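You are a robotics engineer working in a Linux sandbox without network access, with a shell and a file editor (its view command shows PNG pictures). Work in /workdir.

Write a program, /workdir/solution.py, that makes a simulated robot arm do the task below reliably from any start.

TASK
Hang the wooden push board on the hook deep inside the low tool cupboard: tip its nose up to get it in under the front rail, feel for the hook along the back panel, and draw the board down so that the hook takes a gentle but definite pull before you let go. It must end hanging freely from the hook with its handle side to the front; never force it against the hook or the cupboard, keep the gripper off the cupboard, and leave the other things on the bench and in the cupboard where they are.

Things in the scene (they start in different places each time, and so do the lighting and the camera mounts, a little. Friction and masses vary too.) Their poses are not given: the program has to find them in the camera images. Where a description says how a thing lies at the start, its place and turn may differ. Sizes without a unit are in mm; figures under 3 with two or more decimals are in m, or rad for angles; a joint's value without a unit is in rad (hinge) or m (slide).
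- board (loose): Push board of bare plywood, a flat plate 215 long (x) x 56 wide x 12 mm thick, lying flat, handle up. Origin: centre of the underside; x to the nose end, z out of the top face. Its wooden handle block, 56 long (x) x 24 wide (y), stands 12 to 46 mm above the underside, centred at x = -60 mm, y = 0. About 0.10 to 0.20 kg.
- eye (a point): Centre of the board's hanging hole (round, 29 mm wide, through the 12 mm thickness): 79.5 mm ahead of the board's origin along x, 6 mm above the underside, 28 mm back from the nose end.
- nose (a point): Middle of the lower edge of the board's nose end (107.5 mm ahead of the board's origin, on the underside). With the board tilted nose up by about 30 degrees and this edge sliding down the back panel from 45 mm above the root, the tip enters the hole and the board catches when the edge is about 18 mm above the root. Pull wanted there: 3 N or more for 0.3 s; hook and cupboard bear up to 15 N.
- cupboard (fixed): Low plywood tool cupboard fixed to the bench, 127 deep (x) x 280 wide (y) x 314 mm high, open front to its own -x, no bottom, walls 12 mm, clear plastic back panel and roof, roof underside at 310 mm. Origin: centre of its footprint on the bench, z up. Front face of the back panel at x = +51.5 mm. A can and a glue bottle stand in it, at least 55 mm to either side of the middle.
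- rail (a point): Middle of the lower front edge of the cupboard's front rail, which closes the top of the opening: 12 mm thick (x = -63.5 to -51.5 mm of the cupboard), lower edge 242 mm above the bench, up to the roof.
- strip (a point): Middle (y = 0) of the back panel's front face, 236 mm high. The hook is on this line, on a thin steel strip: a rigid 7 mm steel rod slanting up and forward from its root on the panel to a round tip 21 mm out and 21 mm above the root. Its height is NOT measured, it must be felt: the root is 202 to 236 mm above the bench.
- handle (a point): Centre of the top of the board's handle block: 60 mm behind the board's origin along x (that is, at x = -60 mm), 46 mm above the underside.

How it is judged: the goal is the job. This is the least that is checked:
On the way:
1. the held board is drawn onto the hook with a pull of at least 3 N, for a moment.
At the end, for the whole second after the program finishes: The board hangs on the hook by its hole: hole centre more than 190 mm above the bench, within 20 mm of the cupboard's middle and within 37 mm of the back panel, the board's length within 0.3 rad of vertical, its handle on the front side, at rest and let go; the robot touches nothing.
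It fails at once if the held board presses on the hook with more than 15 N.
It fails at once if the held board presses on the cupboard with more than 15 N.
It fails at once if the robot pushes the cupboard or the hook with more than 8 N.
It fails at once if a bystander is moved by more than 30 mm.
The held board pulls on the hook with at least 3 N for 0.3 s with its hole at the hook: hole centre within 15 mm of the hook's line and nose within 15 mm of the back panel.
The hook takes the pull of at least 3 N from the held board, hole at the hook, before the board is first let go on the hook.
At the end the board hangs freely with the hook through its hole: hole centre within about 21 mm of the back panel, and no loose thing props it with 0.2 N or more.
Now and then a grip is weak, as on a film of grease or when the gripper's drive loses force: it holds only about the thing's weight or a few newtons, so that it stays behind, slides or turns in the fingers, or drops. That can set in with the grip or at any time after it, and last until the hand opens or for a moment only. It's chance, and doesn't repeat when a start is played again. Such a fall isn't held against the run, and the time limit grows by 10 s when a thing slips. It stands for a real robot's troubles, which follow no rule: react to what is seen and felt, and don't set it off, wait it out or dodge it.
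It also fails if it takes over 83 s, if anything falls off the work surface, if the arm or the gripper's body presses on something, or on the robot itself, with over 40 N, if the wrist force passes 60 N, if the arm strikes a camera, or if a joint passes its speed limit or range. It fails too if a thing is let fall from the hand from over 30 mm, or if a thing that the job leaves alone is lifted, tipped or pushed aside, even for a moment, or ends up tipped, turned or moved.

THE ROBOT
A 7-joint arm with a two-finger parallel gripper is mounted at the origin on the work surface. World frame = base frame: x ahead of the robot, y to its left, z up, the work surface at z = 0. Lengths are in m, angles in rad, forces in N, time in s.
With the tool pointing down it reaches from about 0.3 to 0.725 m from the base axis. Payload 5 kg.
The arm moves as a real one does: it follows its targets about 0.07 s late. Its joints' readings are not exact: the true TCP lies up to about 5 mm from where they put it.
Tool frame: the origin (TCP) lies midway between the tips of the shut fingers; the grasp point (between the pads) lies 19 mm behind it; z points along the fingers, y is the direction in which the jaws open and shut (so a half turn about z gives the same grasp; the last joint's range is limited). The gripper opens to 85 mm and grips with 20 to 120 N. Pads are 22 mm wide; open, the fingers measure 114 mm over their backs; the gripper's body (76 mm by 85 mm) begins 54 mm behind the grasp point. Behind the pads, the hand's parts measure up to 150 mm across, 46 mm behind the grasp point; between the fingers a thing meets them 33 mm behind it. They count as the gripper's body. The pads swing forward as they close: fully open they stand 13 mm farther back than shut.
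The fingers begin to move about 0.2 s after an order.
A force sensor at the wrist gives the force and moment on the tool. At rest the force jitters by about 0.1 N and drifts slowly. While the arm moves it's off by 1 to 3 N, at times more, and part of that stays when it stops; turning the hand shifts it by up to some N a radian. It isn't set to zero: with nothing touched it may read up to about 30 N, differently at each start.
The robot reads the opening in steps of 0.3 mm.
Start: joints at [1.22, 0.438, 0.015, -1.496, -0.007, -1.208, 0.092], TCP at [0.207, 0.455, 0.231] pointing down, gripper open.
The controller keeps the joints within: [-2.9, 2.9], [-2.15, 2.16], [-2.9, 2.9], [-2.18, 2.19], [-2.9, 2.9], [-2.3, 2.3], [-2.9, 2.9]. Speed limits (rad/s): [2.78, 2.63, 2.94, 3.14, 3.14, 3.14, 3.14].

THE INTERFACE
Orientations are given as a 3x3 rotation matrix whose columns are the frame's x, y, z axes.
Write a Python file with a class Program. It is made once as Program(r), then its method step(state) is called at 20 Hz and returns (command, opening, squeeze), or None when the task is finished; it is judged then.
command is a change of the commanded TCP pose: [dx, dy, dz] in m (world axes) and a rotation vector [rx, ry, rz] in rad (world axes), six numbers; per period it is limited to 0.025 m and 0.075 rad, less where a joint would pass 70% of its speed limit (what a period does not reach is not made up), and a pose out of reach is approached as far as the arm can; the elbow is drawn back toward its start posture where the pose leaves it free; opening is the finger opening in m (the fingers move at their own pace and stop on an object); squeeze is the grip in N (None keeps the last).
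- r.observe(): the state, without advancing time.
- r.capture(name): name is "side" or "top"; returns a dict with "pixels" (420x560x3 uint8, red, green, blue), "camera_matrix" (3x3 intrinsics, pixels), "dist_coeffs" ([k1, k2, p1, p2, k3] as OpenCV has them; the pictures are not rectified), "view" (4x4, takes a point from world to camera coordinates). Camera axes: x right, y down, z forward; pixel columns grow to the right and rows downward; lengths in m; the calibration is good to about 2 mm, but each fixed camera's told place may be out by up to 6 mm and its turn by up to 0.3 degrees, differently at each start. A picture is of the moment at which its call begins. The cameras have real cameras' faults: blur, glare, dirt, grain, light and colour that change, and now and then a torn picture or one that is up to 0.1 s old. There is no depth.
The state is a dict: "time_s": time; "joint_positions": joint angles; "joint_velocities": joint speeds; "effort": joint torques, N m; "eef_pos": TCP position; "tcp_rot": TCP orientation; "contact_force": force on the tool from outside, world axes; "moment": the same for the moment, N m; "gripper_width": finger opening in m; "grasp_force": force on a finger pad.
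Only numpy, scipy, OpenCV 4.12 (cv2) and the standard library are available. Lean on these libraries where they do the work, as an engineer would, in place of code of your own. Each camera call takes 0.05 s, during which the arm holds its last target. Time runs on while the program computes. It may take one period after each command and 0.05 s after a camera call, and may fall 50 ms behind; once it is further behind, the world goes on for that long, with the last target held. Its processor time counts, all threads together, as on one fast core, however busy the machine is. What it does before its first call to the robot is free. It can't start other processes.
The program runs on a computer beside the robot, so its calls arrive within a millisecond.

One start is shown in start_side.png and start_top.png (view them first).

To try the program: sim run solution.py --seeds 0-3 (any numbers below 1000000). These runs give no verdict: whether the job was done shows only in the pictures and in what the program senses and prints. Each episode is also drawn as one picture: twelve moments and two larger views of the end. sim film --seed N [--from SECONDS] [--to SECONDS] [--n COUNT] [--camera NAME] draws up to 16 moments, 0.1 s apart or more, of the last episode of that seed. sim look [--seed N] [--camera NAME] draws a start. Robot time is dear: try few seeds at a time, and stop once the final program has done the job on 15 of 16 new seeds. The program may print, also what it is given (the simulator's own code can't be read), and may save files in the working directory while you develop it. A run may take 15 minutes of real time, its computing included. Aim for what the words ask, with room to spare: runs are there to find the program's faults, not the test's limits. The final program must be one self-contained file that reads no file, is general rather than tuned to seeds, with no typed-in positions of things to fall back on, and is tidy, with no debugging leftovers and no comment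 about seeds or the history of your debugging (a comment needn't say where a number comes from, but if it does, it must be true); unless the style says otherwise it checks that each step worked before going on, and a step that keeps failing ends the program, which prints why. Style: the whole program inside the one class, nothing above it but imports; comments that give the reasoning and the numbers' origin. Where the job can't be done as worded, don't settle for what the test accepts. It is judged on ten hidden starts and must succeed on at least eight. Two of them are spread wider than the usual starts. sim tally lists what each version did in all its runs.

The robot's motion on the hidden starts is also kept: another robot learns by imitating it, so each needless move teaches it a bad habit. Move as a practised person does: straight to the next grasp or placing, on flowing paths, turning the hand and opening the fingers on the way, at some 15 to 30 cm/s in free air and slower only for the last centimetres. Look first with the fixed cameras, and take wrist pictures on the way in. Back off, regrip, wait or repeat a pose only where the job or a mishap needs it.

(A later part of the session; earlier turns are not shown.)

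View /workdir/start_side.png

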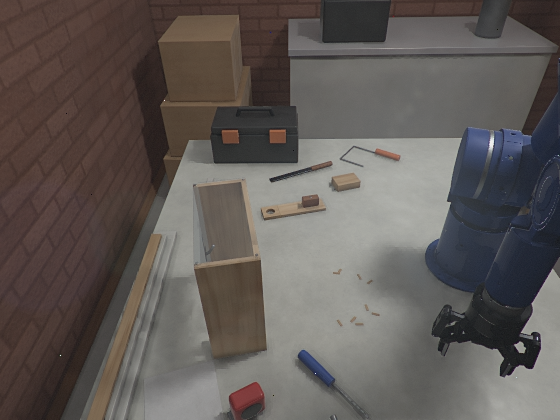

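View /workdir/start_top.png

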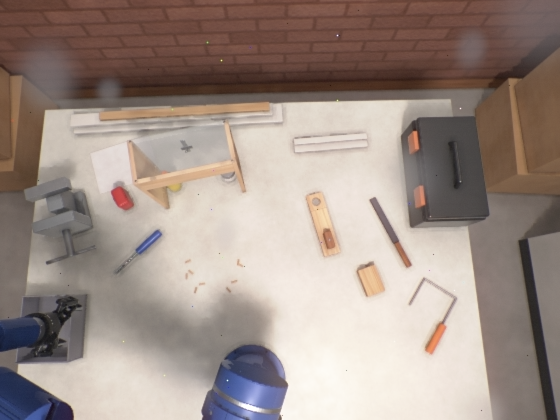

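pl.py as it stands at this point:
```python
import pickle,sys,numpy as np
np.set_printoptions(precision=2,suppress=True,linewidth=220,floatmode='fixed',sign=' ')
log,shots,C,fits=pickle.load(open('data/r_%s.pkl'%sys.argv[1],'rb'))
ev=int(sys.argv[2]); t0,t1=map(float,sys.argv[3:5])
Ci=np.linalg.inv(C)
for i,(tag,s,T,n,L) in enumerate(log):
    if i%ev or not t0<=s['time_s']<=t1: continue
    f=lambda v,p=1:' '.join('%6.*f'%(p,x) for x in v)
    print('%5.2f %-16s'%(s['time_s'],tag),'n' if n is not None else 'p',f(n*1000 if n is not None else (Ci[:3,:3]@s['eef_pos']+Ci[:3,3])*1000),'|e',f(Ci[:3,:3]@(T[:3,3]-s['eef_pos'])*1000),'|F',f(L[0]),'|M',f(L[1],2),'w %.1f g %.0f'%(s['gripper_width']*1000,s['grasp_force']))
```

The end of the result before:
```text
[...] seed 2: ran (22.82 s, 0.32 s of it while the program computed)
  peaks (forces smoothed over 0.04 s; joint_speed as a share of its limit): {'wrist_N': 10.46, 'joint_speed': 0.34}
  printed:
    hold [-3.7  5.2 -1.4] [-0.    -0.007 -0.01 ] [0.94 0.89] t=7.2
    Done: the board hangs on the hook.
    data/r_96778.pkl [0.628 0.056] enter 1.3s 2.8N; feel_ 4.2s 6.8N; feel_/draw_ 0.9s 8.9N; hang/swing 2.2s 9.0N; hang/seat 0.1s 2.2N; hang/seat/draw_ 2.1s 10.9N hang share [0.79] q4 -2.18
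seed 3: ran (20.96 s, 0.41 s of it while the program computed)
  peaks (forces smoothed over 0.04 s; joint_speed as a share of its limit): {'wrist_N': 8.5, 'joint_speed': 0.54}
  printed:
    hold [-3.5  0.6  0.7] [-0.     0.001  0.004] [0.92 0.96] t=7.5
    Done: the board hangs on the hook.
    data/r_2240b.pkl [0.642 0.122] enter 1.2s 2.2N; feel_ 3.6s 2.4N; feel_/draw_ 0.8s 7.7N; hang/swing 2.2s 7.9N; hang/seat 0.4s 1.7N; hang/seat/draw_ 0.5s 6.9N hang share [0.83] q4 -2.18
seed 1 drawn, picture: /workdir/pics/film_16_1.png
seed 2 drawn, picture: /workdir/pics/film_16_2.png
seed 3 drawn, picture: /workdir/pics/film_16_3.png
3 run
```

```bash
cd /workdir; sed -i "s/s\['grasp_force'\]))/s['grasp_force']),f(s['joint_positions'][[0,3,5]],2))/" pl.py; python3 pl.py 96778 2 7 11;python3 pl.py 96778 1 11 11.6; python3 pl.py 96778 1 14.8 22; python3 pl.py 1ec8f 2 13 22
```

View /workdir/pics/film_16_2.png

```text
 7.02 carry/glide      n  -99.7  -17.7  153.5 |e    4.8   13.1   -1.1 |F    0.0    0.0    0.0 |M   0.00   0.00   0.00 w 21.9 g 117   0.51  -2.00  -0.78
 7.12 carry/glide      n  -97.9   -8.3  156.8 |e    3.0    7.5   -2.5 |F    0.0    0.0    0.0 |M   0.00   0.00   0.00 w 21.9 g 117   0.53  -1.99  -0.78
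 7.22 carry/settl      n  -96.0   -1.8  158.7 |e    0.9    1.3   -3.2 |F    0.0    0.0    0.0 |M   0.00   0.00   0.00 w 21.9 g 117   0.54  -1.99  -0.77
 7.62 enter/glide      n  -98.3    3.0  154.5 |e    3.7    0.0    0.3 |F    0.0    0.0    0.0 |M   0.00   0.00   0.00 w 21.9 g 117   0.54  -1.98  -0.77
 7.72 enter/glide      n  -94.5    4.6  156.9 |e    8.4   -1.8    2.4 |F    0.0    0.0    0.0 |M   0.00   0.00   0.00 w 21.9 g 117   0.54  -1.98  -0.76
 7.82 enter/glide      n  -86.2    9.3  163.1 |e   10.2   -6.1    4.4 |F    0.0    0.0    0.0 |M   0.00   0.00   0.00 w 21.9 g 117   0.55  -1.98  -0.73
 7.92 enter/glide      n  -77.4    8.9  171.1 |e   11.4   -5.7    6.1 |F    0.0    0.0    0.0 |M   0.00   0.00   0.00 w 21.9 g 117   0.57  -1.99  -0.70
 8.02 enter/glide      n  -68.2    7.4  180.6 |e   12.2   -4.7    6.8 |F    0.0    0.0    0.0 |M   0.00   0.00   0.00 w 21.9 g 117   0.59  -1.99  -0.67
 8.12 enter/glide      n  -58.6    6.0  191.3 |e   12.8   -3.9    6.8 |F    0.0    0.0    0.0 |M   0.00   0.00   0.00 w 21.9 g 117   0.60  -1.99  -0.64
 8.22 enter/glide      n  -50.1    3.2  201.0 |e   14.6   -1.7    7.3 |F    0.0    0.0    0.0 |M   0.00   0.00   0.00 w 21.9 g 117   0.61  -1.99  -0.62
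 8.32 enter/glide      n  -42.0    0.2  209.6 |e   17.2    0.8    8.9 |F    0.0    0.0    0.0 |M   0.00   0.00   0.00 w 21.9 g 117   0.61  -1.99  -0.60
 8.42 enter/glide      n  -30.2    0.6  221.5 |e   15.9    0.0    8.1 |F    0.0    0.0    0.0 |M   0.00   0.00   0.00 w 21.9 g 117   0.62  -1.97  -0.59
 8.52 enter/glide      n  -18.5    3.5  234.0 |e   14.4   -2.7    6.7 |F    0.0    0.0    0.0 |M   0.00   0.00   0.00 w 21.9 g 117   0.62  -1.95  -0.59
 8.62 enter/glide      n   -6.8    4.8  245.8 |e   11.8   -4.5    4.9 |F    0.0    0.0    0.0 |M   0.00   0.00   0.00 w 21.9 g 117   0.61  -1.93  -0.59
 8.72 enter/glide      n    5.3    3.3  257.3 |e    7.6   -3.6    2.6 |F    0.0    0.0    0.0 |M   0.00   0.00   0.00 w 21.9 g 117   0.59  -1.91  -0.59
 8.82 enter/glide      n   14.2   -2.3  264.1 |e    6.2    1.1    2.3 |F    0.0    0.0    0.0 |M   0.00   0.00   0.00 w 21.9 g 117   0.58  -1.88  -0.61
 8.92 enter/glide      n   21.7   -4.8  268.8 |e    5.2    3.4    2.6 |F    0.0    0.0    0.0 |M   0.00   0.00   0.00 w 21.9 g 117   0.56  -1.86  -0.63
 9.02 enter/glide      n   27.6   -2.3  272.4 |e    4.6    1.6    3.0 |F    0.0    0.0    0.0 |M   0.00   0.00   0.00 w 21.9 g 117   0.55  -1.84  -0.64
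 9.12 enter/glide      n   32.5   -0.2  275.8 |e    3.7   -0.1    2.6 |F    0.0    0.0    0.0 |M   0.00   0.00   0.00 w 21.9 g 117   0.53  -1.82  -0.66
 9.22 enter/glide      n   36.5   -0.0  279.0 |e    2.4   -0.2    1.6 |F    0.0    0.0    0.0 |M   0.00   0.00   0.00 w 21.9 g 117   0.52  -1.81  -0.67
 9.32 enter/glide      n   39.3   -0.3  281.3 |e    0.6    0.1    0.1 |F    0.0    0.0    0.0 |M   0.00   0.00   0.00 w 21.9 g 117   0.52  -1.80  -0.68
 9.42 enter            n   40.6   -0.2  282.2 |e    0.1   -0.0   -0.8 |F   -0.2   -0.3   -0.0 |M   0.01  -0.00   0.01 w 21.9 g 117   0.51  -1.79  -0.68
 9.52 enter            n   40.6    0.1  281.8 |e    1.1   -0.2   -0.6 |F   -0.1   -0.2   -0.2 |M   0.00   0.02  -0.00 w 21.9 g 117   0.51  -1.79  -0.68
 9.62 enter            n   41.3    0.4  281.7 |e    1.3   -0.3   -0.6 |F   -0.1   -0.1   -0.3 |M   0.00   0.00   0.01 w 21.9 g 117   0.51  -1.79  -0.68
 9.72 enter            n   42.6    0.6  281.7 |e    0.9   -0.5   -0.5 |F    0.5    0.0    0.2 |M   0.00   0.00   0.01 w 21.9 g 117   0.51  -1.79  -0.68
 9.82 enter            n   43.5    0.4  281.5 |e    0.9   -0.4   -0.3 |F   -0.1   -0.0   -0.5 |M  -0.00   0.01  -0.01 w 21.9 g 117   0.50  -1.79  -0.68
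 9.92 enter            n   44.4    0.3  281.5 |e    1.0   -0.3   -0.3 |F   -0.0   -0.3   -0.3 |M   0.01  -0.01   0.00 w 21.9 g 117   0.50  -1.78  -0.69
10.02 enter            n   45.3    0.3  281.7 |e    0.9   -0.3   -0.5 |F   -0.1    0.1    0.1 |M   0.00  -0.00  -0.01 w 21.9 g 117   0.50  -1.78  -0.69
10.12 enter            n   46.2    0.2  281.7 |e    0.9   -0.3   -0.5 |F    0.3   -0.1   -0.4 |M  -0.00   0.00  -0.00 w 21.9 g 117   0.49  -1.78  -0.69
10.22 enter            n   47.1    0.4  281.7 |e    0.9   -0.3   -0.5 |F    0.1    0.1    0.0 |M   0.00  -0.01   0.01 w 21.9 g 117   0.49  -1.78  -0.69
10.32 enter            n   48.0    0.3  281.7 |e    0.9   -0.3   -0.5 |F    0.2    0.2   -0.4 |M  -0.00  -0.00  -0.00 w 21.9 g 117   0.49  -1.78  -0.69
10.42 enter            n   48.9    0.4  281.7 |e    0.9   -0.3   -0.5 |F   -0.3    0.1    0.1 |M   0.00   0.00   0.00 w 21.9 g 117   0.48  -1.77  -0.69
10.52 enter            n   49.8    0.3  281.7 |e    0.9   -0.3   -0.5 |F   -0.1    0.1   -0.1 |M  -0.00  -0.00  -0.00 w 21.9 g 117   0.48  -1.77  -0.69
10.62 enter            n   50.5    0.3  281.4 |e   -1.8   -0.2   -0.4 |F   -2.8   -0.2   -0.4 |M  -0.01   0.40  -0.01 w 21.9 g 117   0.48  -1.77  -0.69
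10.72 feel_            n   50.7    0.3  281.2 |e   -2.1   -0.1   -1.4 |F   -6.5    0.2   -1.7 |M  -0.01   1.10   0.03 w 21.9 g 117   0.48  -1.77  -0.69
10.82 feel_            n   50.6   -0.1  281.0 |e   -2.1    0.4   -2.4 |F   -1.2    0.2    0.7 |M   0.04   0.08   0.08 w 21.9 g 117   0.48  -1.77  -0.69
10.92 feel_            n   49.6   -1.2  279.6 |e   -1.0    1.2   -2.4 |F    0.0   -0.2    0.4 |M  -0.00   0.01  -0.00 w 21.9 g 117   0.48  -1.78  -0.69
11.02 feel_            n   49.2   -1.6  278.5 |e   -0.7    1.4   -2.4 |F   -0.0   -0.2    0.2 |M  -0.01   0.00  -0.00 w 21.9 g 117   0.48  -1.78  -0.68
11.07 feel_            n   49.0   -1.7  278.2 |e   -0.6    1.5   -2.5 |F   -0.1   -0.2    0.3 |M  -0.00   0.01   0.00 w 21.9 g 117   0.48  -1.78  -0.68
11.12 feel_            n   49.0   -1.8  277.9 |e   -0.6    1.5   -2.8 |F   -0.2   -0.1    0.3 |M  -0.02  -0.00  -0.01 w 21.9 g 117   0.48  -1.78  -0.68
11.17 feel_            n   49.0   -1.5  277.7 |e   -0.7    1.1   -3.0 |F   -0.1    0.1    0.2 |M  -0.02   0.00  -0.01 w 21.9 g 117   0.48  -1.79  -0.68
11.22 feel_            n   48.9   -0.8  277.5 |e   -0.6    0.5   -3.3 |F   -0.0    0.3    0.5 |M  -0.00  -0.00   0.00 w 21.9 g 117   0.48  -1.79  -0.67
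11.27 feel_            n   48.8   -0.2  276.9 |e   -0.6   -0.0   -3.3 |F    0.1    0.2    0.2 |M  -0.00  -0.00   0.00 w 21.9 g 117   0.48  -1.79  -0.67
11.32 feel_            n   48.7    0.3  276.1 |e   -0.5   -0.4   -3.1 |F   -0.2   -0.0    0.4 |M   0.01   0.00   0.00 w 21.9 g 117   0.48  -1.79  -0.67
11.37 feel_            n   48.6    0.4  275.1 |e   -0.3   -0.5   -2.8 |F   -0.0   -0.3    0.0 |M  -0.00   0.00   0.00 w 21.9 g 117   0.48  -1.79  -0.67
11.42 feel_            n   48.5    0.5  274.1 |e   -0.2   -0.5   -2.4 |F    0.3    0.2    0.3 |M  -0.01   0.00   0.00 w 21.9 g 117   0.48  -1.79  -0.67
11.47 feel_            n   48.5    0.5  273.1 |e   -0.1   -0.5   -2.1 |F    0.1   -0.1   -0.0 |M  -0.00   0.01  -0.01 w 21.9 g 117   0.48  -1.79  -0.66
11.52 feel_            n   48.4    0.6  272.3 |e   -0.0   -0.5   -1.9 |F    0.3   -0.1   -0.2 |M   0.00   0.00   0.00 w 21.9 g 117   0.48  -1.79  -0.66
11.57 feel_            n   48.4    0.7  271.6 |e    0.0   -0.6   -1.9 |F   -0.0   -0.1   -0.2 |M   0.00   0.00   0.00 w 21.9 g 117   0.48  -1.79  -0.66
14.82 feel_            n   48.4    1.4  232.2 |e   -0.0   -1.3   -1.5 |F   -0.4   -0.2   -0.1 |M   0.00  -0.01  -0.00 w 21.9 g 117   0.47  -1.85  -0.55
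14.87 feel_            n   48.4    1.5  231.6 |e   -0.0   -1.3   -1.5 |F    0.0   -0.1   -0.0 |M  -0.00   0.00   0.00 w 21.9 g 117   0.47  -1.85  -0.55
14.92 feel_/draw_      n   48.4    1.5  231.0 |e   -0.0   -1.4   -1.1 |F    0.3   -0.5    0.9 |M  -0.04  -0.26  -0.05 w 21.9 g 117   0.47  -1.85  -0.54
14.97 feel_/draw_      n   48.6    1.7  230.6 |e   -0.3   -1.5   -0.8 |F    1.1   -1.0    2.2 |M  -0.11  -0.55  -0.16 w 21.9 g 117   0.47  -1.85  -0.54
15.02 feel_/draw_      n   48.7    1.7  230.3 |e   -0.4   -1.6   -0.5 |F    1.7   -0.9    2.9 |M  -0.12  -0.79  -0.19 w 21.9 g 117   0.47  -1.85  -0.54
15.07 feel_/draw_      n   48.9    1.4  230.2 |e   -0.5   -1.3   -0.5 |F    1.5    0.5    2.4 |M   0.04  -0.64   0.06 w 21.9 g 117   0.47  -1.85  -0.54
15.12 feel_/draw_      n   48.9    0.8  230.2 |e   -0.6   -0.8   -0.7 |F    1.3    0.8    1.6 |M   0.08  -0.48   0.15 w 21.9 g 117   0.47  -1.85  -0.54
15.17 feel_/draw_      n   48.9    0.1  230.2 |e   -0.6   -0.4   -1.0 |F    0.7    0.6    0.9 |M   0.05  -0.34   0.10 w 21.9 g 117   0.47  -1.85  -0.54
15.22 feel_/draw_      n   49.0   -0.3  230.2 |e   -0.6   -0.0   -1.2 |F    1.0    0.5    0.8 |M   0.05  -0.30   0.08 w 21.9 g 117   0.47  -1.85  -0.54
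15.27 feel_/draw_      n   49.0   -0.6  230.1 |e   -0.6    0.2   -1.2 |F    1.8    0.6    1.5 |M   0.08  -0.51   0.13 w 21.9 g 117   0.47  -1.85  -0.54
15.32 feel_/draw_      n   49.0   -0.7  230.0 |e   -0.7    0.3   -1.2 |F    1.9    0.3    2.1 |M   0.01  -0.60   0.03 w 21.9 g 117   0.47  -1.85  -0.54
15.37 feel_/draw_      n   49.1   -0.8  229.8 |e   -0.8    0.4   -1.0 |F    3.1    1.0    3.0 |M   0.07  -0.90   0.16 w 21.9 g 117   0.47  -1.85  -0.54
15.42 feel_/draw_      n   49.1   -0.9  229.6 |e   -0.8    0.5   -0.8 |F    3.6    1.1    3.4 |M   0.10  -1.01   0.21 w 21.9 g 117   0.47  -1.85  -0.54
15.47 feel_/draw_      n   49.1   -1.0  229.5 |e   -0.9    0.5   -0.7 |F    4.1    1.2    4.1 |M   0.11  -1.18   0.26 w 21.9 g 117   0.47  -1.85  -0.54
15.52 feel_/draw_      n   49.1   -0.9  229.5 |e   -0.9    0.4   -0.6 |F    5.1    0.3    4.7 |M   0.02  -1.42   0.07 w 21.9 g 117   0.47  -1.85  -0.54
15.57 feel_/draw_      n   49.1   -0.8  229.6 |e   -0.8    0.3   -0.5 |F    6.0    0.3    5.1 |M  -0.02  -1.58  -0.01 w 21.9 g 117   0.47  -1.85  -0.54
15.62 feel_/draw_      n   49.0   -0.7  229.6 |e   -0.8    0.3   -0.4 |F    6.5   -0.1    5.1 |M  -0.05  -1.65  -0.05 w 21.9 g 117   0.47  -1.85  -0.54
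15.67 feel_/draw_      n   49.0   -0.7  229.7 |e   -0.7    0.3   -0.3 |F    6.9    0.1    5.1 |M  -0.04  -1.67  -0.04 w 21.9 g 117   0.47  -1.85  -0.54
15.72 feel_/draw_      n   49.0   -0.7  229.7 |e   -0.7    0.3   -0.1 |F    7.1   -0.1    5.0 |M  -0.02  -1.70  -0.01 w 21.9 g 117   0.47  -1.85  -0.54
15.77 feel_/draw_      n   49.0   -0.7  229.7 |e   -0.7    0.3    0.0 |F    7.2    0.2    5.1 |M  -0.02  -1.75  -0.00 w 21.9 g 117   0.47  -1.85  -0.54
15.82 hang/swing       n   49.0   -0.7  229.7 |e    0.0    0.3    1.2 |F    7.4    0.2    5.1 |M  -0.02  -1.77  -0.00 w 21.9 g 117   0.47  -1.85  -0.54
15.87 hang/swing       n   49.0   -0.7  229.7 |e    0.8    0.3    2.2 |F    7.2    0.5    5.1 |M  -0.00  -1.76   0.03 w 21.9 g 117   0.47  -1.85  -0.54
15.92 hang/swing       n   49.0   -0.8  229.7 |e    1.6    0.5    2.8 |F    6.9    0.9    5.0 |M   0.04  -1.71   0.10 w 21.9 g 117   0.47  -1.85  -0.54
15.97 hang/swing       n   49.0   -0.9  229.8 |e    2.5    0.7    3.1 |F    6.6    1.0    4.4 |M   0.10  -1.53   0.20 w 21.9 g 117   0.47  -1.85  -0.54
16.02 hang/swing       n   48.9   -0.9  230.0 |e    3.5    0.8    3.0 |F    6.6    0.8    4.0 |M   0.11  -1.42   0.21 w 21.9 g 117   0.48  -1.85  -0.54
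16.07 hang/swing       n   49.1   -0.7  231.0 |e    3.5    0.5    1.9 |F   -0.2    0.0   -0.0 |M  -0.03   0.02  -0.01 w 21.9 g 117   0.48  -1.85  -0.53
16.12 hang/swing       n   50.3   -0.3  233.4 |e    2.3   -0.5    0.1 |F   -3.1    0.4   -0.5 |M   0.01   0.48   0.05 w 21.9 g 117   0.48  -1.85  -0.52
16.17 hang/swing       n   50.7    0.0  235.4 |e    1.5   -0.8   -2.1 |F   -6.4   -0.1   -1.7 |M  -0.01   1.01   0.08 w 21.9 g 117   0.49  -1.86  -0.51
16.22 hang/swing       n   50.5    0.0  237.0 |e    1.8   -0.8   -4.0 |F   -3.0   -0.5   -0.5 |M  -0.02   0.50   0.04 w 21.9 g 117   0.50  -1.87  -0.49
16.27 hang/swing       n   50.3    0.1  238.3 |e    2.1   -1.0   -5.5 |F   -0.5   -0.2   -0.1 |M  -0.01   0.12   0.01 w 21.9 g 117   0.51  -1.88  -0.47
16.32 hang/swing       n   50.0    0.2  239.1 |e    2.4   -1.1   -6.5 |F   -0.2    0.0    0.6 |M  -0.01   0.03   0.01 w 21.9 g 117   0.53  -1.89  -0.44
16.37 hang/swing       n   49.9    0.2  239.4 |e    2.8   -1.1   -7.1 |F   -0.0   -0.3    0.6 |M  -0.01   0.04  -0.00 w 21.9 g 117   0.54  -1.90  -0.41
16.42 hang/swing       n   49.8    0.3  239.4 |e    3.1   -1.2   -7.5 |F    0.3   -0.2    0.3 |M  -0.01   0.06   0.00 w 21.9 g 117   0.56  -1.92  -0.38
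16.47 hang/swing       n   49.8    0.3  239.3 |e    3.4   -1.3   -7.7 |F    0.1   -1.0   -0.0 |M  -0.01   0.07   0.00 w 21.9 g 117   0.58  -1.93  -0.35
16.52 hang/swing       n   49.7    0.3  239.2 |e    3.8   -1.3   -7.7 |F   -0.0   -0.8    0.2 |M  -0.01   0.09   0.01 w 21.9 g 117   0.60  -1.94  -0.31
16.57 hang/swing       n   49.6    0.3  239.2 |e    4.1   -1.3   -7.6 |F   -0.1   -0.7    0.3 |M  -0.01   0.09  -0.01 w 21.9 g 117   0.62  -1.95  -0.27
16.62 hang/swing       n   49.5    0.2  239.3 |e    4.4   -1.1   -7.6 |F   -0.6    0.1   -0.6 |M  -0.01   0.11   0.01 w 21.9 g 117   0.65  -1.97  -0.23
16.67 hang/swing       n   49.6    0.6  239.7 |e    4.5   -0.9   -7.8 |F   -0.4    0.0   -1.0 |M  -0.01   0.14   0.01 w 21.9 g 117   0.67  -1.98  -0.19
16.72 hang/swing       n   49.6    1.0  240.3 |e    4.6   -0.8   -8.1 |F   -0.4   -0.7    0.1 |M  -0.01   0.12   0.01 w 21.9 g 117   0.69  -1.99  -0.15
16.77 hang/swing       n   49.5    0.9  240.7 |e    4.8   -0.7   -8.2 |F   -0.7   -0.6    0.3 |M  -0.01   0.15   0.01 w 21.9 g 117   0.72  -2.00  -0.10
16.82 hang/swing       n   49.4    0.9  241.2 |e    5.1   -0.7   -8.3 |F   -0.8   -0.6    0.5 |M  -0.01   0.16  -0.00 w 21.9 g 117   0.74  -2.01  -0.06
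16.87 hang/swing       n   49.3    0.9  241.5 |e    5.3   -0.6   -8.3 |F   -0.3   -0.9    0.3 |M  -0.02   0.17   0.01 w 21.9 g 117   0.77  -2.02  -0.01
16.92 hang/swing       n   49.2    0.8  241.7 |e    5.6   -0.5   -8.2 |F    0.3   -0.8    1.3 |M  -0.02   0.19   0.01 w 21.9 g 117   0.79  -2.03   0.03
16.97 hang/swing       n   49.1    0.3  241.9 |e    5.8   -0.5   -8.0 |F    0.5   -0.2   -0.2 |M  -0.01   0.20   0.01 w 21.9 g 117   0.80  -2.04   0.07
17.02 hang/swing       n   48.9    0.3  241.9 |e    6.0   -0.5   -7.6 |F    0.6    0.2    0.1 |M  -0.01   0.22   0.01 w 21.9 g 117   0.82  -2.05   0.12
17.07 hang/swing       n   48.8    0.4  241.9 |e    6.1   -0.5   -7.3 |F    0.1    0.9   -0.2 |M  -0.01   0.23   0.01 w 21.9 g 117   0.83  -2.06   0.16
17.12 hang/swing       n   48.7    0.5  241.9 |e    6.3   -0.5   -6.8 |F   -0.4    0.9   -0.3 |M  -0.01   0.25   0.01 w 21.9 g 117   0.84  -2.07   0.20
17.17 hang/swing       n   48.6    0.6  241.9 |e    6.3   -0.5   -6.4 |F   -1.3   -0.5    0.1 |M  -0.01   0.25   0.01 w 21.9 g 117   0.85  -2.07   0.24
17.22 hang/swing       n   48.5    0.7  241.8 |e    6.3   -0.5   -5.9 |F   -0.4    0.3   -0.3 |M  -0.01   0.26   0.02 w 21.9 g 117   0.86  -2.08   0.28
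17.27 hang/swing       n   48.4    0.8  241.8 |e    6.3   -0.6   -5.5 |F    0.1    0.3    0.1 |M  -0.01   0.28   0.01 w 21.9 g 117   0.86  -2.08   0.32
< truncated lines 100-147 >
...|e   -0.5   -0.1   -1.5 |F    4.3    0.5    1.9 |M  -0.01  -0.42   0.08 w 21.9 g 117   0.83  -2.10   0.65
19.72 hang/seat/draw_  n   48.4    0.2  238.1 |e   -0.5   -0.1   -1.3 |F    5.4    0.2    3.9 |M  -0.03  -0.81   0.06 w 21.9 g 117   0.83  -2.10   0.65
19.77 hang/seat/draw_  n   48.4    0.3  238.0 |e   -0.5   -0.2   -0.9 |F    7.5   -0.3    7.9 |M   0.00  -1.65  -0.16 w 21.9 g 117   0.83  -2.10   0.65
19.82 hang/seat/draw_  n   48.3    0.4  237.8 |e   -0.4   -0.3   -0.5 |F    7.1   -0.6    7.3 |M   0.00  -1.55  -0.19 w 21.9 g 117   0.83  -2.10   0.65
19.87 hang/seat/draw_  n   48.3    0.4  237.8 |e   -0.4   -0.3   -0.3 |F    6.4   -0.3    6.2 |M   0.01  -1.32  -0.15 w 21.9 g 117   0.83  -2.10   0.65
19.92 hang/seat/draw_  n   48.3    0.4  237.8 |e   -0.4   -0.3   -0.2 |F    6.4   -0.3    5.9 |M   0.00  -1.26  -0.13 w 21.9 g 117   0.83  -2.10   0.65
19.97 hang/seat/draw_  n   48.3    0.4  237.8 |e   -0.4   -0.3   -0.0 |F    6.3   -0.3    5.7 |M   0.01  -1.24  -0.13 w 21.9 g 117   0.83  -2.10   0.65
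20.02 hang/seat/draw_  n   48.3    0.4  237.8 |e   -0.4   -0.3    0.1 |F    6.3   -0.2    5.7 |M   0.01  -1.24  -0.12 w 21.9 g 117   0.83  -2.10   0.65
20.07 hang/seat/draw_  n   48.3    0.4  237.8 |e   -0.4   -0.3    0.3 |F    6.5   -0.1    5.9 |M  -0.00  -1.23  -0.12 w 21.9 g 117   0.83  -2.10   0.65
20.12 hang/seat/draw_  n   48.3    0.4  237.8 |e   -0.4   -0.3    0.5 |F    6.5   -0.2    5.9 |M   0.00  -1.24  -0.12 w 21.9 g 117   0.83  -2.10   0.65
20.17 hang             p  -27.9   -4.7   87.2 |e   -0.4   -0.3    1.5 |F    6.3   -0.4    5.8 |M  -0.00  -1.23  -0.12 w 21.9 g 117   0.83  -2.10   0.65
20.22 hang             p  -27.9   -4.7   87.2 |e   -0.4   -0.3    1.5 |F    6.2   -0.3    5.9 |M   0.00  -1.23  -0.11 w 21.9 g 117   0.83  -2.10   0.65
20.27 hang             p  -27.9   -4.7   87.2 |e   -0.4   -0.3    1.5 |F    6.3   -0.2    5.6 |M   0.00  -1.23  -0.12 w 21.9 g 117   0.83  -2.10   0.65
20.32 hang             p  -27.9   -4.7   87.2 |e   -0.4   -0.3    1.5 |F    6.3   -0.1    5.8 |M   0.00  -1.23  -0.11 w 21.9 g 117   0.83  -2.10   0.65
20.37 hang             p  -27.9   -4.7   87.2 |e   -0.4   -0.3    1.5 |F    6.2   -0.2    5.7 |M   0.00  -1.23  -0.11 w 21.9 g 117   0.83  -2.10   0.65
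20.42 hang             p  -28.0   -4.8   87.0 |e   -0.3   -0.3    1.6 |F   -0.4    0.3    0.2 |M   0.01  -0.09  -0.01 w 27.7 g 0   0.83  -2.10   0.65
20.47 hang             p  -28.0   -4.8   87.0 |e   -0.3   -0.3    1.6 |F   -0.5    0.4    0.1 |M   0.00  -0.09  -0.02 w 35.2 g 0   0.83  -2.10   0.65
20.52 hang/glide       p  -28.0   -4.8   87.0 |e   -1.6   -0.3    2.7 |F   -0.4    0.3    0.4 |M   0.01  -0.11  -0.01 w 42.4 g 0   0.83  -2.10   0.65
20.57 hang/glide       p  -28.4   -5.1   86.5 |e   -4.0    0.0    5.5 |F   -0.6    0.2   -0.5 |M  -0.00  -0.07  -0.02 w 44.9 g 0   0.83  -2.10   0.65
20.62 hang/glide       p  -28.7   -5.0   86.3 |e   -7.7   -0.1    9.0 |F   -0.4   -0.1   -0.5 |M  -0.03  -0.05  -0.06 w 44.9 g 0   0.83  -2.10   0.65
20.67 hang/glide       p  -29.8   -3.6   87.1 |e  -12.0   -1.5   12.6 |F    0.7    1.0   -0.4 |M   0.02  -0.09   0.00 w 44.9 g 0   0.83  -2.10   0.65
20.72 hang/glide       p  -33.3   -3.0   89.1 |e  -15.3   -2.0   16.1 |F    0.5    1.3   -1.1 |M   0.03  -0.07   0.01 w 44.9 g 0   0.84  -2.11   0.64
20.77 hang/glide       p  -38.9   -3.8   93.0 |e  -16.5   -1.2   17.8 |F    0.6    1.0   -0.5 |M   0.00  -0.06  -0.01 w 44.9 g 0   0.85  -2.12   0.64
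20.82 hang/glide       p  -46.0   -4.9   98.8 |e  -15.6   -0.1   17.0 |F   -1.3    0.4    0.1 |M  -0.01  -0.06  -0.04 w 44.9 g 0   0.87  -2.14   0.64
20.87 hang/glide       p  -53.3   -5.1  105.7 |e  -13.8    0.1   14.6 |F   -1.0   -1.3   -0.0 |M  -0.01  -0.07  -0.03 w 44.9 g 0   0.89  -2.16   0.63
20.92 hang/glide       p  -60.0   -4.8  112.6 |e  -11.8   -0.3   11.5 |F   -0.9    1.0    1.0 |M   0.04  -0.08   0.03 w 44.9 g 0   0.90  -2.17   0.62
20.97 hang/glide       p  -65.1   -6.2  119.2 |e  -10.6    1.2    8.2 |F   -7.3  -11.7   -5.1 |M  -0.49   0.59  -0.72 w 44.9 g 0   0.91  -2.18   0.61
21.02 hang/glide       p  -67.4   -5.2  125.9 |e  -11.5    0.1    4.1 |F   -0.0    0.6    1.0 |M  -0.02  -0.11  -0.06 w 44.9 g 0   0.92  -2.18   0.60
21.07 hang/glide       p  -69.8   -2.8  131.0 |e  -11.6   -2.2    1.0 |F   -0.9    1.0    0.8 |M   0.01  -0.10  -0.00 w 44.9 g 0   0.92  -2.18   0.58
21.12 hang/glide       p  -72.0   -0.8  135.0 |e  -10.9   -4.2   -1.6 |F   -0.8   -0.1    1.4 |M  -0.01  -0.14  -0.03 w 44.9 g 0   0.93  -2.18   0.57
21.17 hang/glide       p  -74.3    1.1  137.2 |e   -9.0   -6.2   -3.6 |F   -1.0    0.2    0.9 |M   0.01  -0.12  -0.02 w 44.9 g 0   0.94  -2.18   0.57
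21.22                  p  -76.4    2.8  137.8 |e   -6.9   -7.9   -4.2 |F   -1.9    1.6    0.2 |M   0.03  -0.06   0.03 w 44.9 g 0   0.94  -2.18   0.56
13.00 feel_            n   49.6    0.3  260.8 |e   -0.2   -0.3   -1.9 |F   -0.0   -0.5    0.1 |M   0.00  -0.00  -0.01 w 21.9 g 116   0.43  -1.69  -0.65
13.10 feel_            n   49.6    0.2  259.6 |e   -0.2   -0.3   -1.9 |F   -0.1    0.1   -0.1 |M  -0.00   0.00  -0.00 w 21.9 g 116   0.43  -1.70  -0.65
13.20 feel_            n   49.6    0.2  258.5 |e   -0.2   -0.3   -1.9 |F   -0.3   -0.1    0.1 |M   0.00  -0.01  -0.00 w 21.9 g 116   0.43  -1.70  -0.65
13.30 feel_            n   49.6    0.3  257.3 |e   -0.2   -0.3   -1.9 |F    0.2    0.3    0.0 |M   0.00  -0.00   0.00 w 21.9 g 116   0.43  -1.70  -0.65
13.40 feel_            n   49.6    0.3  256.0 |e   -0.2   -0.3   -1.9 |F   -0.0   -0.2    0.0 |M  -0.00  -0.00  -0.01 w 21.9 g 116   0.43  -1.70  -0.64
13.50 feel_            n   49.6    0.2  254.8 |e   -0.2   -0.3   -1.9 |F   -0.1    0.2    0.0 |M   0.01  -0.01   0.00 w 21.9 g 116   0.43  -1.70  -0.64
13.60 feel_/draw_      n   49.7    0.3  253.7 |e   -0.3   -0.3   -1.5 |F    0.7   -0.4    0.6 |M  -0.02  -0.26  -0.04 w 21.9 g 116   0.43  -1.70  -0.64
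13.70 feel_/draw_      n   49.9    0.3  253.1 |e   -0.7   -0.3   -1.1 |F    1.9    0.0    1.6 |M  -0.00  -0.65   0.02 w 21.9 g 116   0.44  -1.70  -0.63
13.80 feel_/draw_      n   50.1    0.3  252.9 |e   -0.8   -0.3   -1.1 |F    2.4    0.1    2.1 |M  -0.01  -0.72   0.02 w 21.9 g 116   0.44  -1.70  -0.63
13.90 feel_/draw_      n   50.1    0.3  252.8 |e   -0.8   -0.4   -1.3 |F    2.3    0.2    2.1 |M  -0.01  -0.72   0.01 w 21.9 g 116   0.44  -1.70  -0.63
14.00 feel_/draw_      n   50.1    0.4  252.8 |e   -0.9   -0.4   -1.4 |F    2.6    0.2    2.2 |M   0.01  -0.78   0.04 w 21.9 g 116   0.44  -1.70  -0.63
14.10 feel_/draw_      n   50.2    0.3  252.5 |e   -1.0   -0.3   -1.0 |F    5.3    0.3    4.2 |M  -0.01  -1.47   0.03 w 21.9 g 116   0.44  -1.70  -0.63
14.20 feel_/draw_      n   50.1    0.4  252.4 |e   -1.0   -0.3   -0.7 |F    6.5   -0.2    4.8 |M  -0.05  -1.67  -0.05 w 21.9 g 116   0.44  -1.70  -0.63
14.30 feel_/draw_      n   50.1    0.3  252.4 |e   -1.0   -0.3   -0.4 |F    6.8    0.3    4.9 |M   0.00  -1.73   0.06 w 21.9 g 116   0.44  -1.70  -0.63
14.40 feel_/draw_      n   50.1    0.3  252.5 |e   -0.9   -0.3   -0.1 |F    7.1    0.3    5.0 |M  -0.00  -1.81   0.04 w 21.9 g 116   0.44  -1.70  -0.63
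14.50 hang/swing       n   50.1    0.4  252.5 |e   -0.2   -0.3    1.2 |F    7.4    0.0    5.0 |M  -0.04  -1.87  -0.03 w 21.9 g 116   0.44  -1.70  -0.63
14.60 hang/swing       n   50.1    0.3  252.5 |e    1.6   -0.1    2.9 |F    7.5    0.3    5.1 |M   0.01  -1.87   0.06 w 21.9 g 116   0.44  -1.70  -0.63
14.70 hang/swing       n   50.0    0.3  252.5 |e    3.9   -0.2    3.5 |F    7.9   -0.2    5.1 |M  -0.04  -1.88  -0.02 w 21.9 g 116   0.44  -1.70  -0.63
14.80 hang/swing       n   51.7    0.6  254.8 |e    2.6   -0.4    1.3 |F   -2.6   -0.1   -0.4 |M  -0.00   0.45   0.05 w 21.9 g 116   0.44  -1.71  -0.62
14.90 hang/swing       n   51.9    0.7  255.8 |e    2.5   -0.4   -0.4 |F   -2.1    0.1    0.4 |M   0.04   0.14   0.10 w 21.9 g 116   0.45  -1.72  -0.59
15.00 hang/swing       n   51.1    0.6  256.3 |e    3.8   -0.4   -1.7 |F    0.1   -0.7    0.1 |M   0.01   0.07  -0.00 w 21.9 g 116   0.46  -1.75  -0.54
15.10 hang/swing       n   51.1    0.7  258.8 |e    4.0   -0.7   -4.5 |F   -0.7   -0.8    0.1 |M   0.02   0.08  -0.01 w 21.9 g 116   0.48  -1.78  -0.48
15.20 hang/swing       n   51.3    0.8  262.1 |e    3.9   -0.9   -7.6 |F   -0.7   -0.4   -0.9 |M   0.03   0.15   0.01 w 21.9 g 116   0.49  -1.81  -0.41
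15.30 hang/swing       n   51.2    0.8  263.0 |e    4.3   -0.6   -8.2 |F   -0.5    0.5   -0.7 |M   0.04   0.15  -0.00 w 21.9 g 116   0.51  -1.84  -0.33
15.40 hang/swing       n   50.9    0.9  263.2 |e    5.0   -0.4   -8.0 |F    0.2   -0.2   -0.0 |M   0.04   0.18   0.01 w 21.9 g 116   0.54  -1.88  -0.24
15.50 hang/swing       n   50.7    0.8  263.7 |e    5.5   -0.4   -7.9 |F    0.2   -0.1   -0.5 |M   0.06   0.21   0.01 w 21.9 g 116   0.56  -1.91  -0.15
15.60 hang/swing       n   50.4    0.0  264.3 |e    6.0   -0.3   -7.8 |F   -0.7   -0.3   -0.5 |M   0.06   0.24  -0.00 w 21.9 g 116   0.58  -1.94  -0.06
15.70 hang/swing       n   50.2    0.1  264.7 |e    6.4   -0.1   -7.5 |F   -0.8   -0.7   -1.0 |M   0.07   0.27   0.01 w 21.9 g 116   0.60  -1.96   0.03
15.80 hang/swing       n   50.0    0.2  264.9 |e    6.6   -0.1   -6.8 |F   -0.1   -0.1   -1.1 |M   0.09   0.30   0.01 w 21.9 g 116   0.61  -1.99   0.13
15.90 hang/swing       n   49.8   -0.3  265.2 |e    6.6    0.5   -6.3 |F   -0.2    0.4   -1.5 |M   0.12   0.35   0.05 w 21.9 g 116   0.62  -2.01   0.21
16.00 hang/swing       n   49.4   -3.0  266.8 |e    6.4    3.4   -7.0 |F   -0.0   -1.2   -0.1 |M   0.09   0.35   0.00 w 21.9 g 116   0.62  -2.03   0.30
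16.10 hang/swing       n   49.0   -2.2  267.8 |e    6.1    3.1   -7.0 |F   -0.9   -0.6   -0.7 |M   0.11   0.37   0.03 w 21.9 g 116   0.61  -2.04   0.38
16.20 hang/swing       n   49.0   -0.5  267.4 |e    5.5    1.4   -6.0 |F   -0.9    0.3   -0.5 |M   0.11   0.40   0.04 w 21.9 g 116   0.60  -2.06   0.45
16.30 hang/swing       n   49.0    0.2  267.3 |e    4.5    0.5   -5.1 |F    0.0    0.7   -0.6 |M   0.14   0.40   0.06 w 21.9 g 116   0.60  -2.07   0.51
16.40 hang/swing       n   48.9   -0.4  267.2 |e    3.7    1.3   -4.4 |F   -0.2    0.0   -0.5 |M   0.13   0.42   0.03 w 21.9 g 116   0.59  -2.07   0.56
16.50 hang/swing       n   48.8   -0.7  266.9 |e    2.9    1.7   -3.5 |F   -0.4   -0.2   -0.8 |M   0.13   0.43   0.04 w 21.9 g 116   0.59  -2.08   0.60
16.60 hang/swing       n   48.8   -0.3  266.5 |e    1.8    1.3   -2.6 |F   -0.3   -0.0   -0.7 |M   0.13   0.43   0.04 w 21.9 g 116   0.59  -2.08   0.63
16.70 hang/seat        n   49.0    0.5  265.6 |e    0.6    0.2   -1.6 |F    0.0    0.0    0.0 |M   0.00   0.00   0.00 w 21.9 g 116   0.58  -2.08   0.65
16.80 hang/seat        n   49.3    0.7  265.1 |e    0.1   -0.3   -1.6 |F    0.1   -0.2   -0.2 |M   0.00   0.01   0.01 w 21.9 g 116   0.58  -2.08   0.65
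16.90 hang/seat        n   49.5    0.2  265.5 |e   -0.4   -0.0   -2.4 |F    0.3   -0.2   -0.0 |M  -0.00  -0.01  -0.00 w 21.9 g 116   0.58  -2.08   0.65
17.00 hang/seat        n   49.6   -0.2  265.2 |e   -0.5    0.2   -2.7 |F    0.0   -0.0    0.4 |M  -0.00  -0.01  -0.01 w 21.9 g 116   0.58  -2.08   0.65
17.10 hang/seat        n   49.5   -0.0  263.7 |e   -0.3    0.1   -1.9 |F    0.1    0.2   -0.1 |M  -0.01   0.00  -0.01 w 21.9 g 116   0.58  -2.08   0.65
17.20 hang/seat        n   49.5    0.2  262.4 |e   -0.2   -0.1   -1.2 |F    0.1    0.3   -0.2 |M  -0.00   0.01   0.00 w 21.9 g 116   0.58  -2.08   0.66
17.30 hang/seat        n   49.5    0.2  261.6 |e   -0.1   -0.2   -1.1 |F   -0.1    0.0    0.0 |M   0.00   0.00  -0.01 w 21.9 g 116   0.58  -2.08   0.66
17.40 hang/seat        n   49.5    0.2  261.2 |e   -0.2   -0.2   -1.2 |F   -0.0   -0.3    0.0 |M   0.01  -0.01   0.00 w 21.9 g 116   0.58  -2.08   0.66
17.50 hang/seat        n   49.5    0.3  260.6 |e   -0.2   -0.2   -1.3 |F    0.2   -0.2   -0.1 |M   0.00  -0.01  -0.00 w 21.9 g 116   0.58  -2.08   0.66
17.60 hang/seat        n   49.6    0.3  260.0 |e   -0.2   -0.2   -1.2 |F    0.0   -0.1    0.3 |M  -0.00  -0.00   0.01 w 21.9 g 116   0.58  -2.08   0.66
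17.70 hang/seat        n   49.6    0.4  259.4 |e   -0.2   -0.3   -1.2 |F    0.4    0.3    0.1 |M   0.00  -0.05   0.00 w 21.9 g 116   0.58  -2.08   0.66
17.80 hang/seat        n   49.6    0.4  258.9 |e   -0.3   -0.3   -1.3 |F    0.6    0.2    0.9 |M  -0.01  -0.16   0.00 w 21.9 g 116   0.57  -2.08   0.67
17.90 hang/seat        n   49.6    0.4  258.4 |e   -0.4   -0.2   -1.4 |F    1.4    0.1    1.5 |M  -0.01  -0.26   0.00 w 21.9 g 116   0.57  -2.08   0.67
18.00 hang/seat/draw_  n   49.6    0.4  258.0 |e   -0.4   -0.2   -1.2 |F    1.8   -0.1    2.2 |M   0.00  -0.40  -0.01 w 21.9 g 116   0.57  -2.08   0.67
18.10 hang/seat/draw_  n   49.6    0.4  257.5 |e   -0.5   -0.2   -1.0 |F    2.9   -0.2    3.0 |M  -0.00  -0.57  -0.00 w 21.9 g 116   0.57  -2.08   0.67
18.20 hang/seat/draw_  n   49.7    0.4  257.4 |e   -0.5   -0.2   -0.9 |F    3.1   -0.3    3.4 |M  -0.01  -0.64  -0.00 w 21.9 g 116   0.57  -2.08   0.67
18.30 hang/seat/draw_  n   49.6    0.4  257.3 |e   -0.4   -0.2   -0.9 |F    3.1   -0.4    3.5 |M  -0.00  -0.67  -0.02 w 21.9 g 116   0.57  -2.08   0.67
18.40 hang/seat/draw_  n   49.6    0.4  257.2 |e   -0.4   -0.3   -0.9 |F    3.3   -0.5    3.2 |M  -0.00  -0.61  -0.02 w 21.9 g 116   0.57  -2.08   0.67
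18.50 hang/seat/draw_  n   49.6    0.5  257.1 |e   -0.4   -0.3   -0.8 |F    3.6   -0.5    4.3 |M  -0.00  -0.78  -0.03 w 21.9 g 116   0.57  -2.08   0.67
18.60 hang             p  -24.8   -4.4  101.7 |e   -0.4   -0.3    0.3 |F    3.8   -0.2    4.5 |M  -0.02  -0.86   0.01 w 21.9 g 116   0.57  -2.08   0.67
18.70 hang             p  -24.8   -4.4  101.7 |e   -0.4   -0.3    0.3 |F    3.9    0.1    4.2 |M  -0.03  -0.78   0.08 w 21.9 g 116   0.57  -2.08   0.67
18.80 hang             p  -24.8   -4.4  101.7 |e   -0.4   -0.3    0.3 |F    3.8   -0.2    4.0 |M  -0.02  -0.76   0.07 w 21.9 g 116   0.57  -2.08   0.67
18.90 hang             p  -24.9   -4.4  101.6 |e   -0.3   -0.3    0.4 |F   -0.6   -0.4    1.5 |M   0.01  -0.22  -0.00 w 35.2 g 0   0.57  -2.08   0.67
19.00 hang/glide       p  -24.9   -4.4  101.6 |e   -4.3   -0.3    3.7 |F   -0.2   -0.3    1.4 |M   0.01  -0.25  -0.00 w 44.9 g 0   0.57  -2.08   0.67
19.10 hang/glide       p  -28.3   -5.3  100.5 |e  -10.4    0.7   12.6 |F    0.4   -0.1    0.3 |M  -0.01  -0.22  -0.01 w 44.9 g 0   0.57  -2.09   0.67
19.20 hang/glide       p  -38.3   -4.3  104.1 |e  -14.0   -0.3   20.2 |F   -0.5   -0.5    0.1 |M   0.01  -0.17   0.00 w 44.9 g 0   0.58  -2.11   0.67
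19.30 hang/glide       p  -51.5   -3.3  116.6 |e  -12.4   -1.4   17.2 |F   -0.7   -0.5    0.2 |M   0.01  -0.20   0.01 w 44.9 g 0   0.61  -2.15   0.67
19.40 hang/glide       p  -62.4   -0.2  130.7 |e  -10.1   -4.4   10.1 |F  -11.5   -9.0  -11.3 |M  -0.35   1.01  -0.47 w 44.9 g 0   0.66  -2.18   0.67
19.50 hang/glide       p  -63.0    2.3  145.9 |e  -15.2   -6.9   -0.4 |F   -0.2    1.1    2.3 |M   0.04  -0.28   0.05 w 44.9 g 0   0.79  -2.18   0.70
19.60 hang/glide       p  -68.2   -9.1  149.9 |e  -12.0    4.4   -2.8 |F   -1.1   -1.2    2.6 |M  -0.01  -0.24  -0.04 w 44.9 g 0   0.90  -2.18   0.73
```

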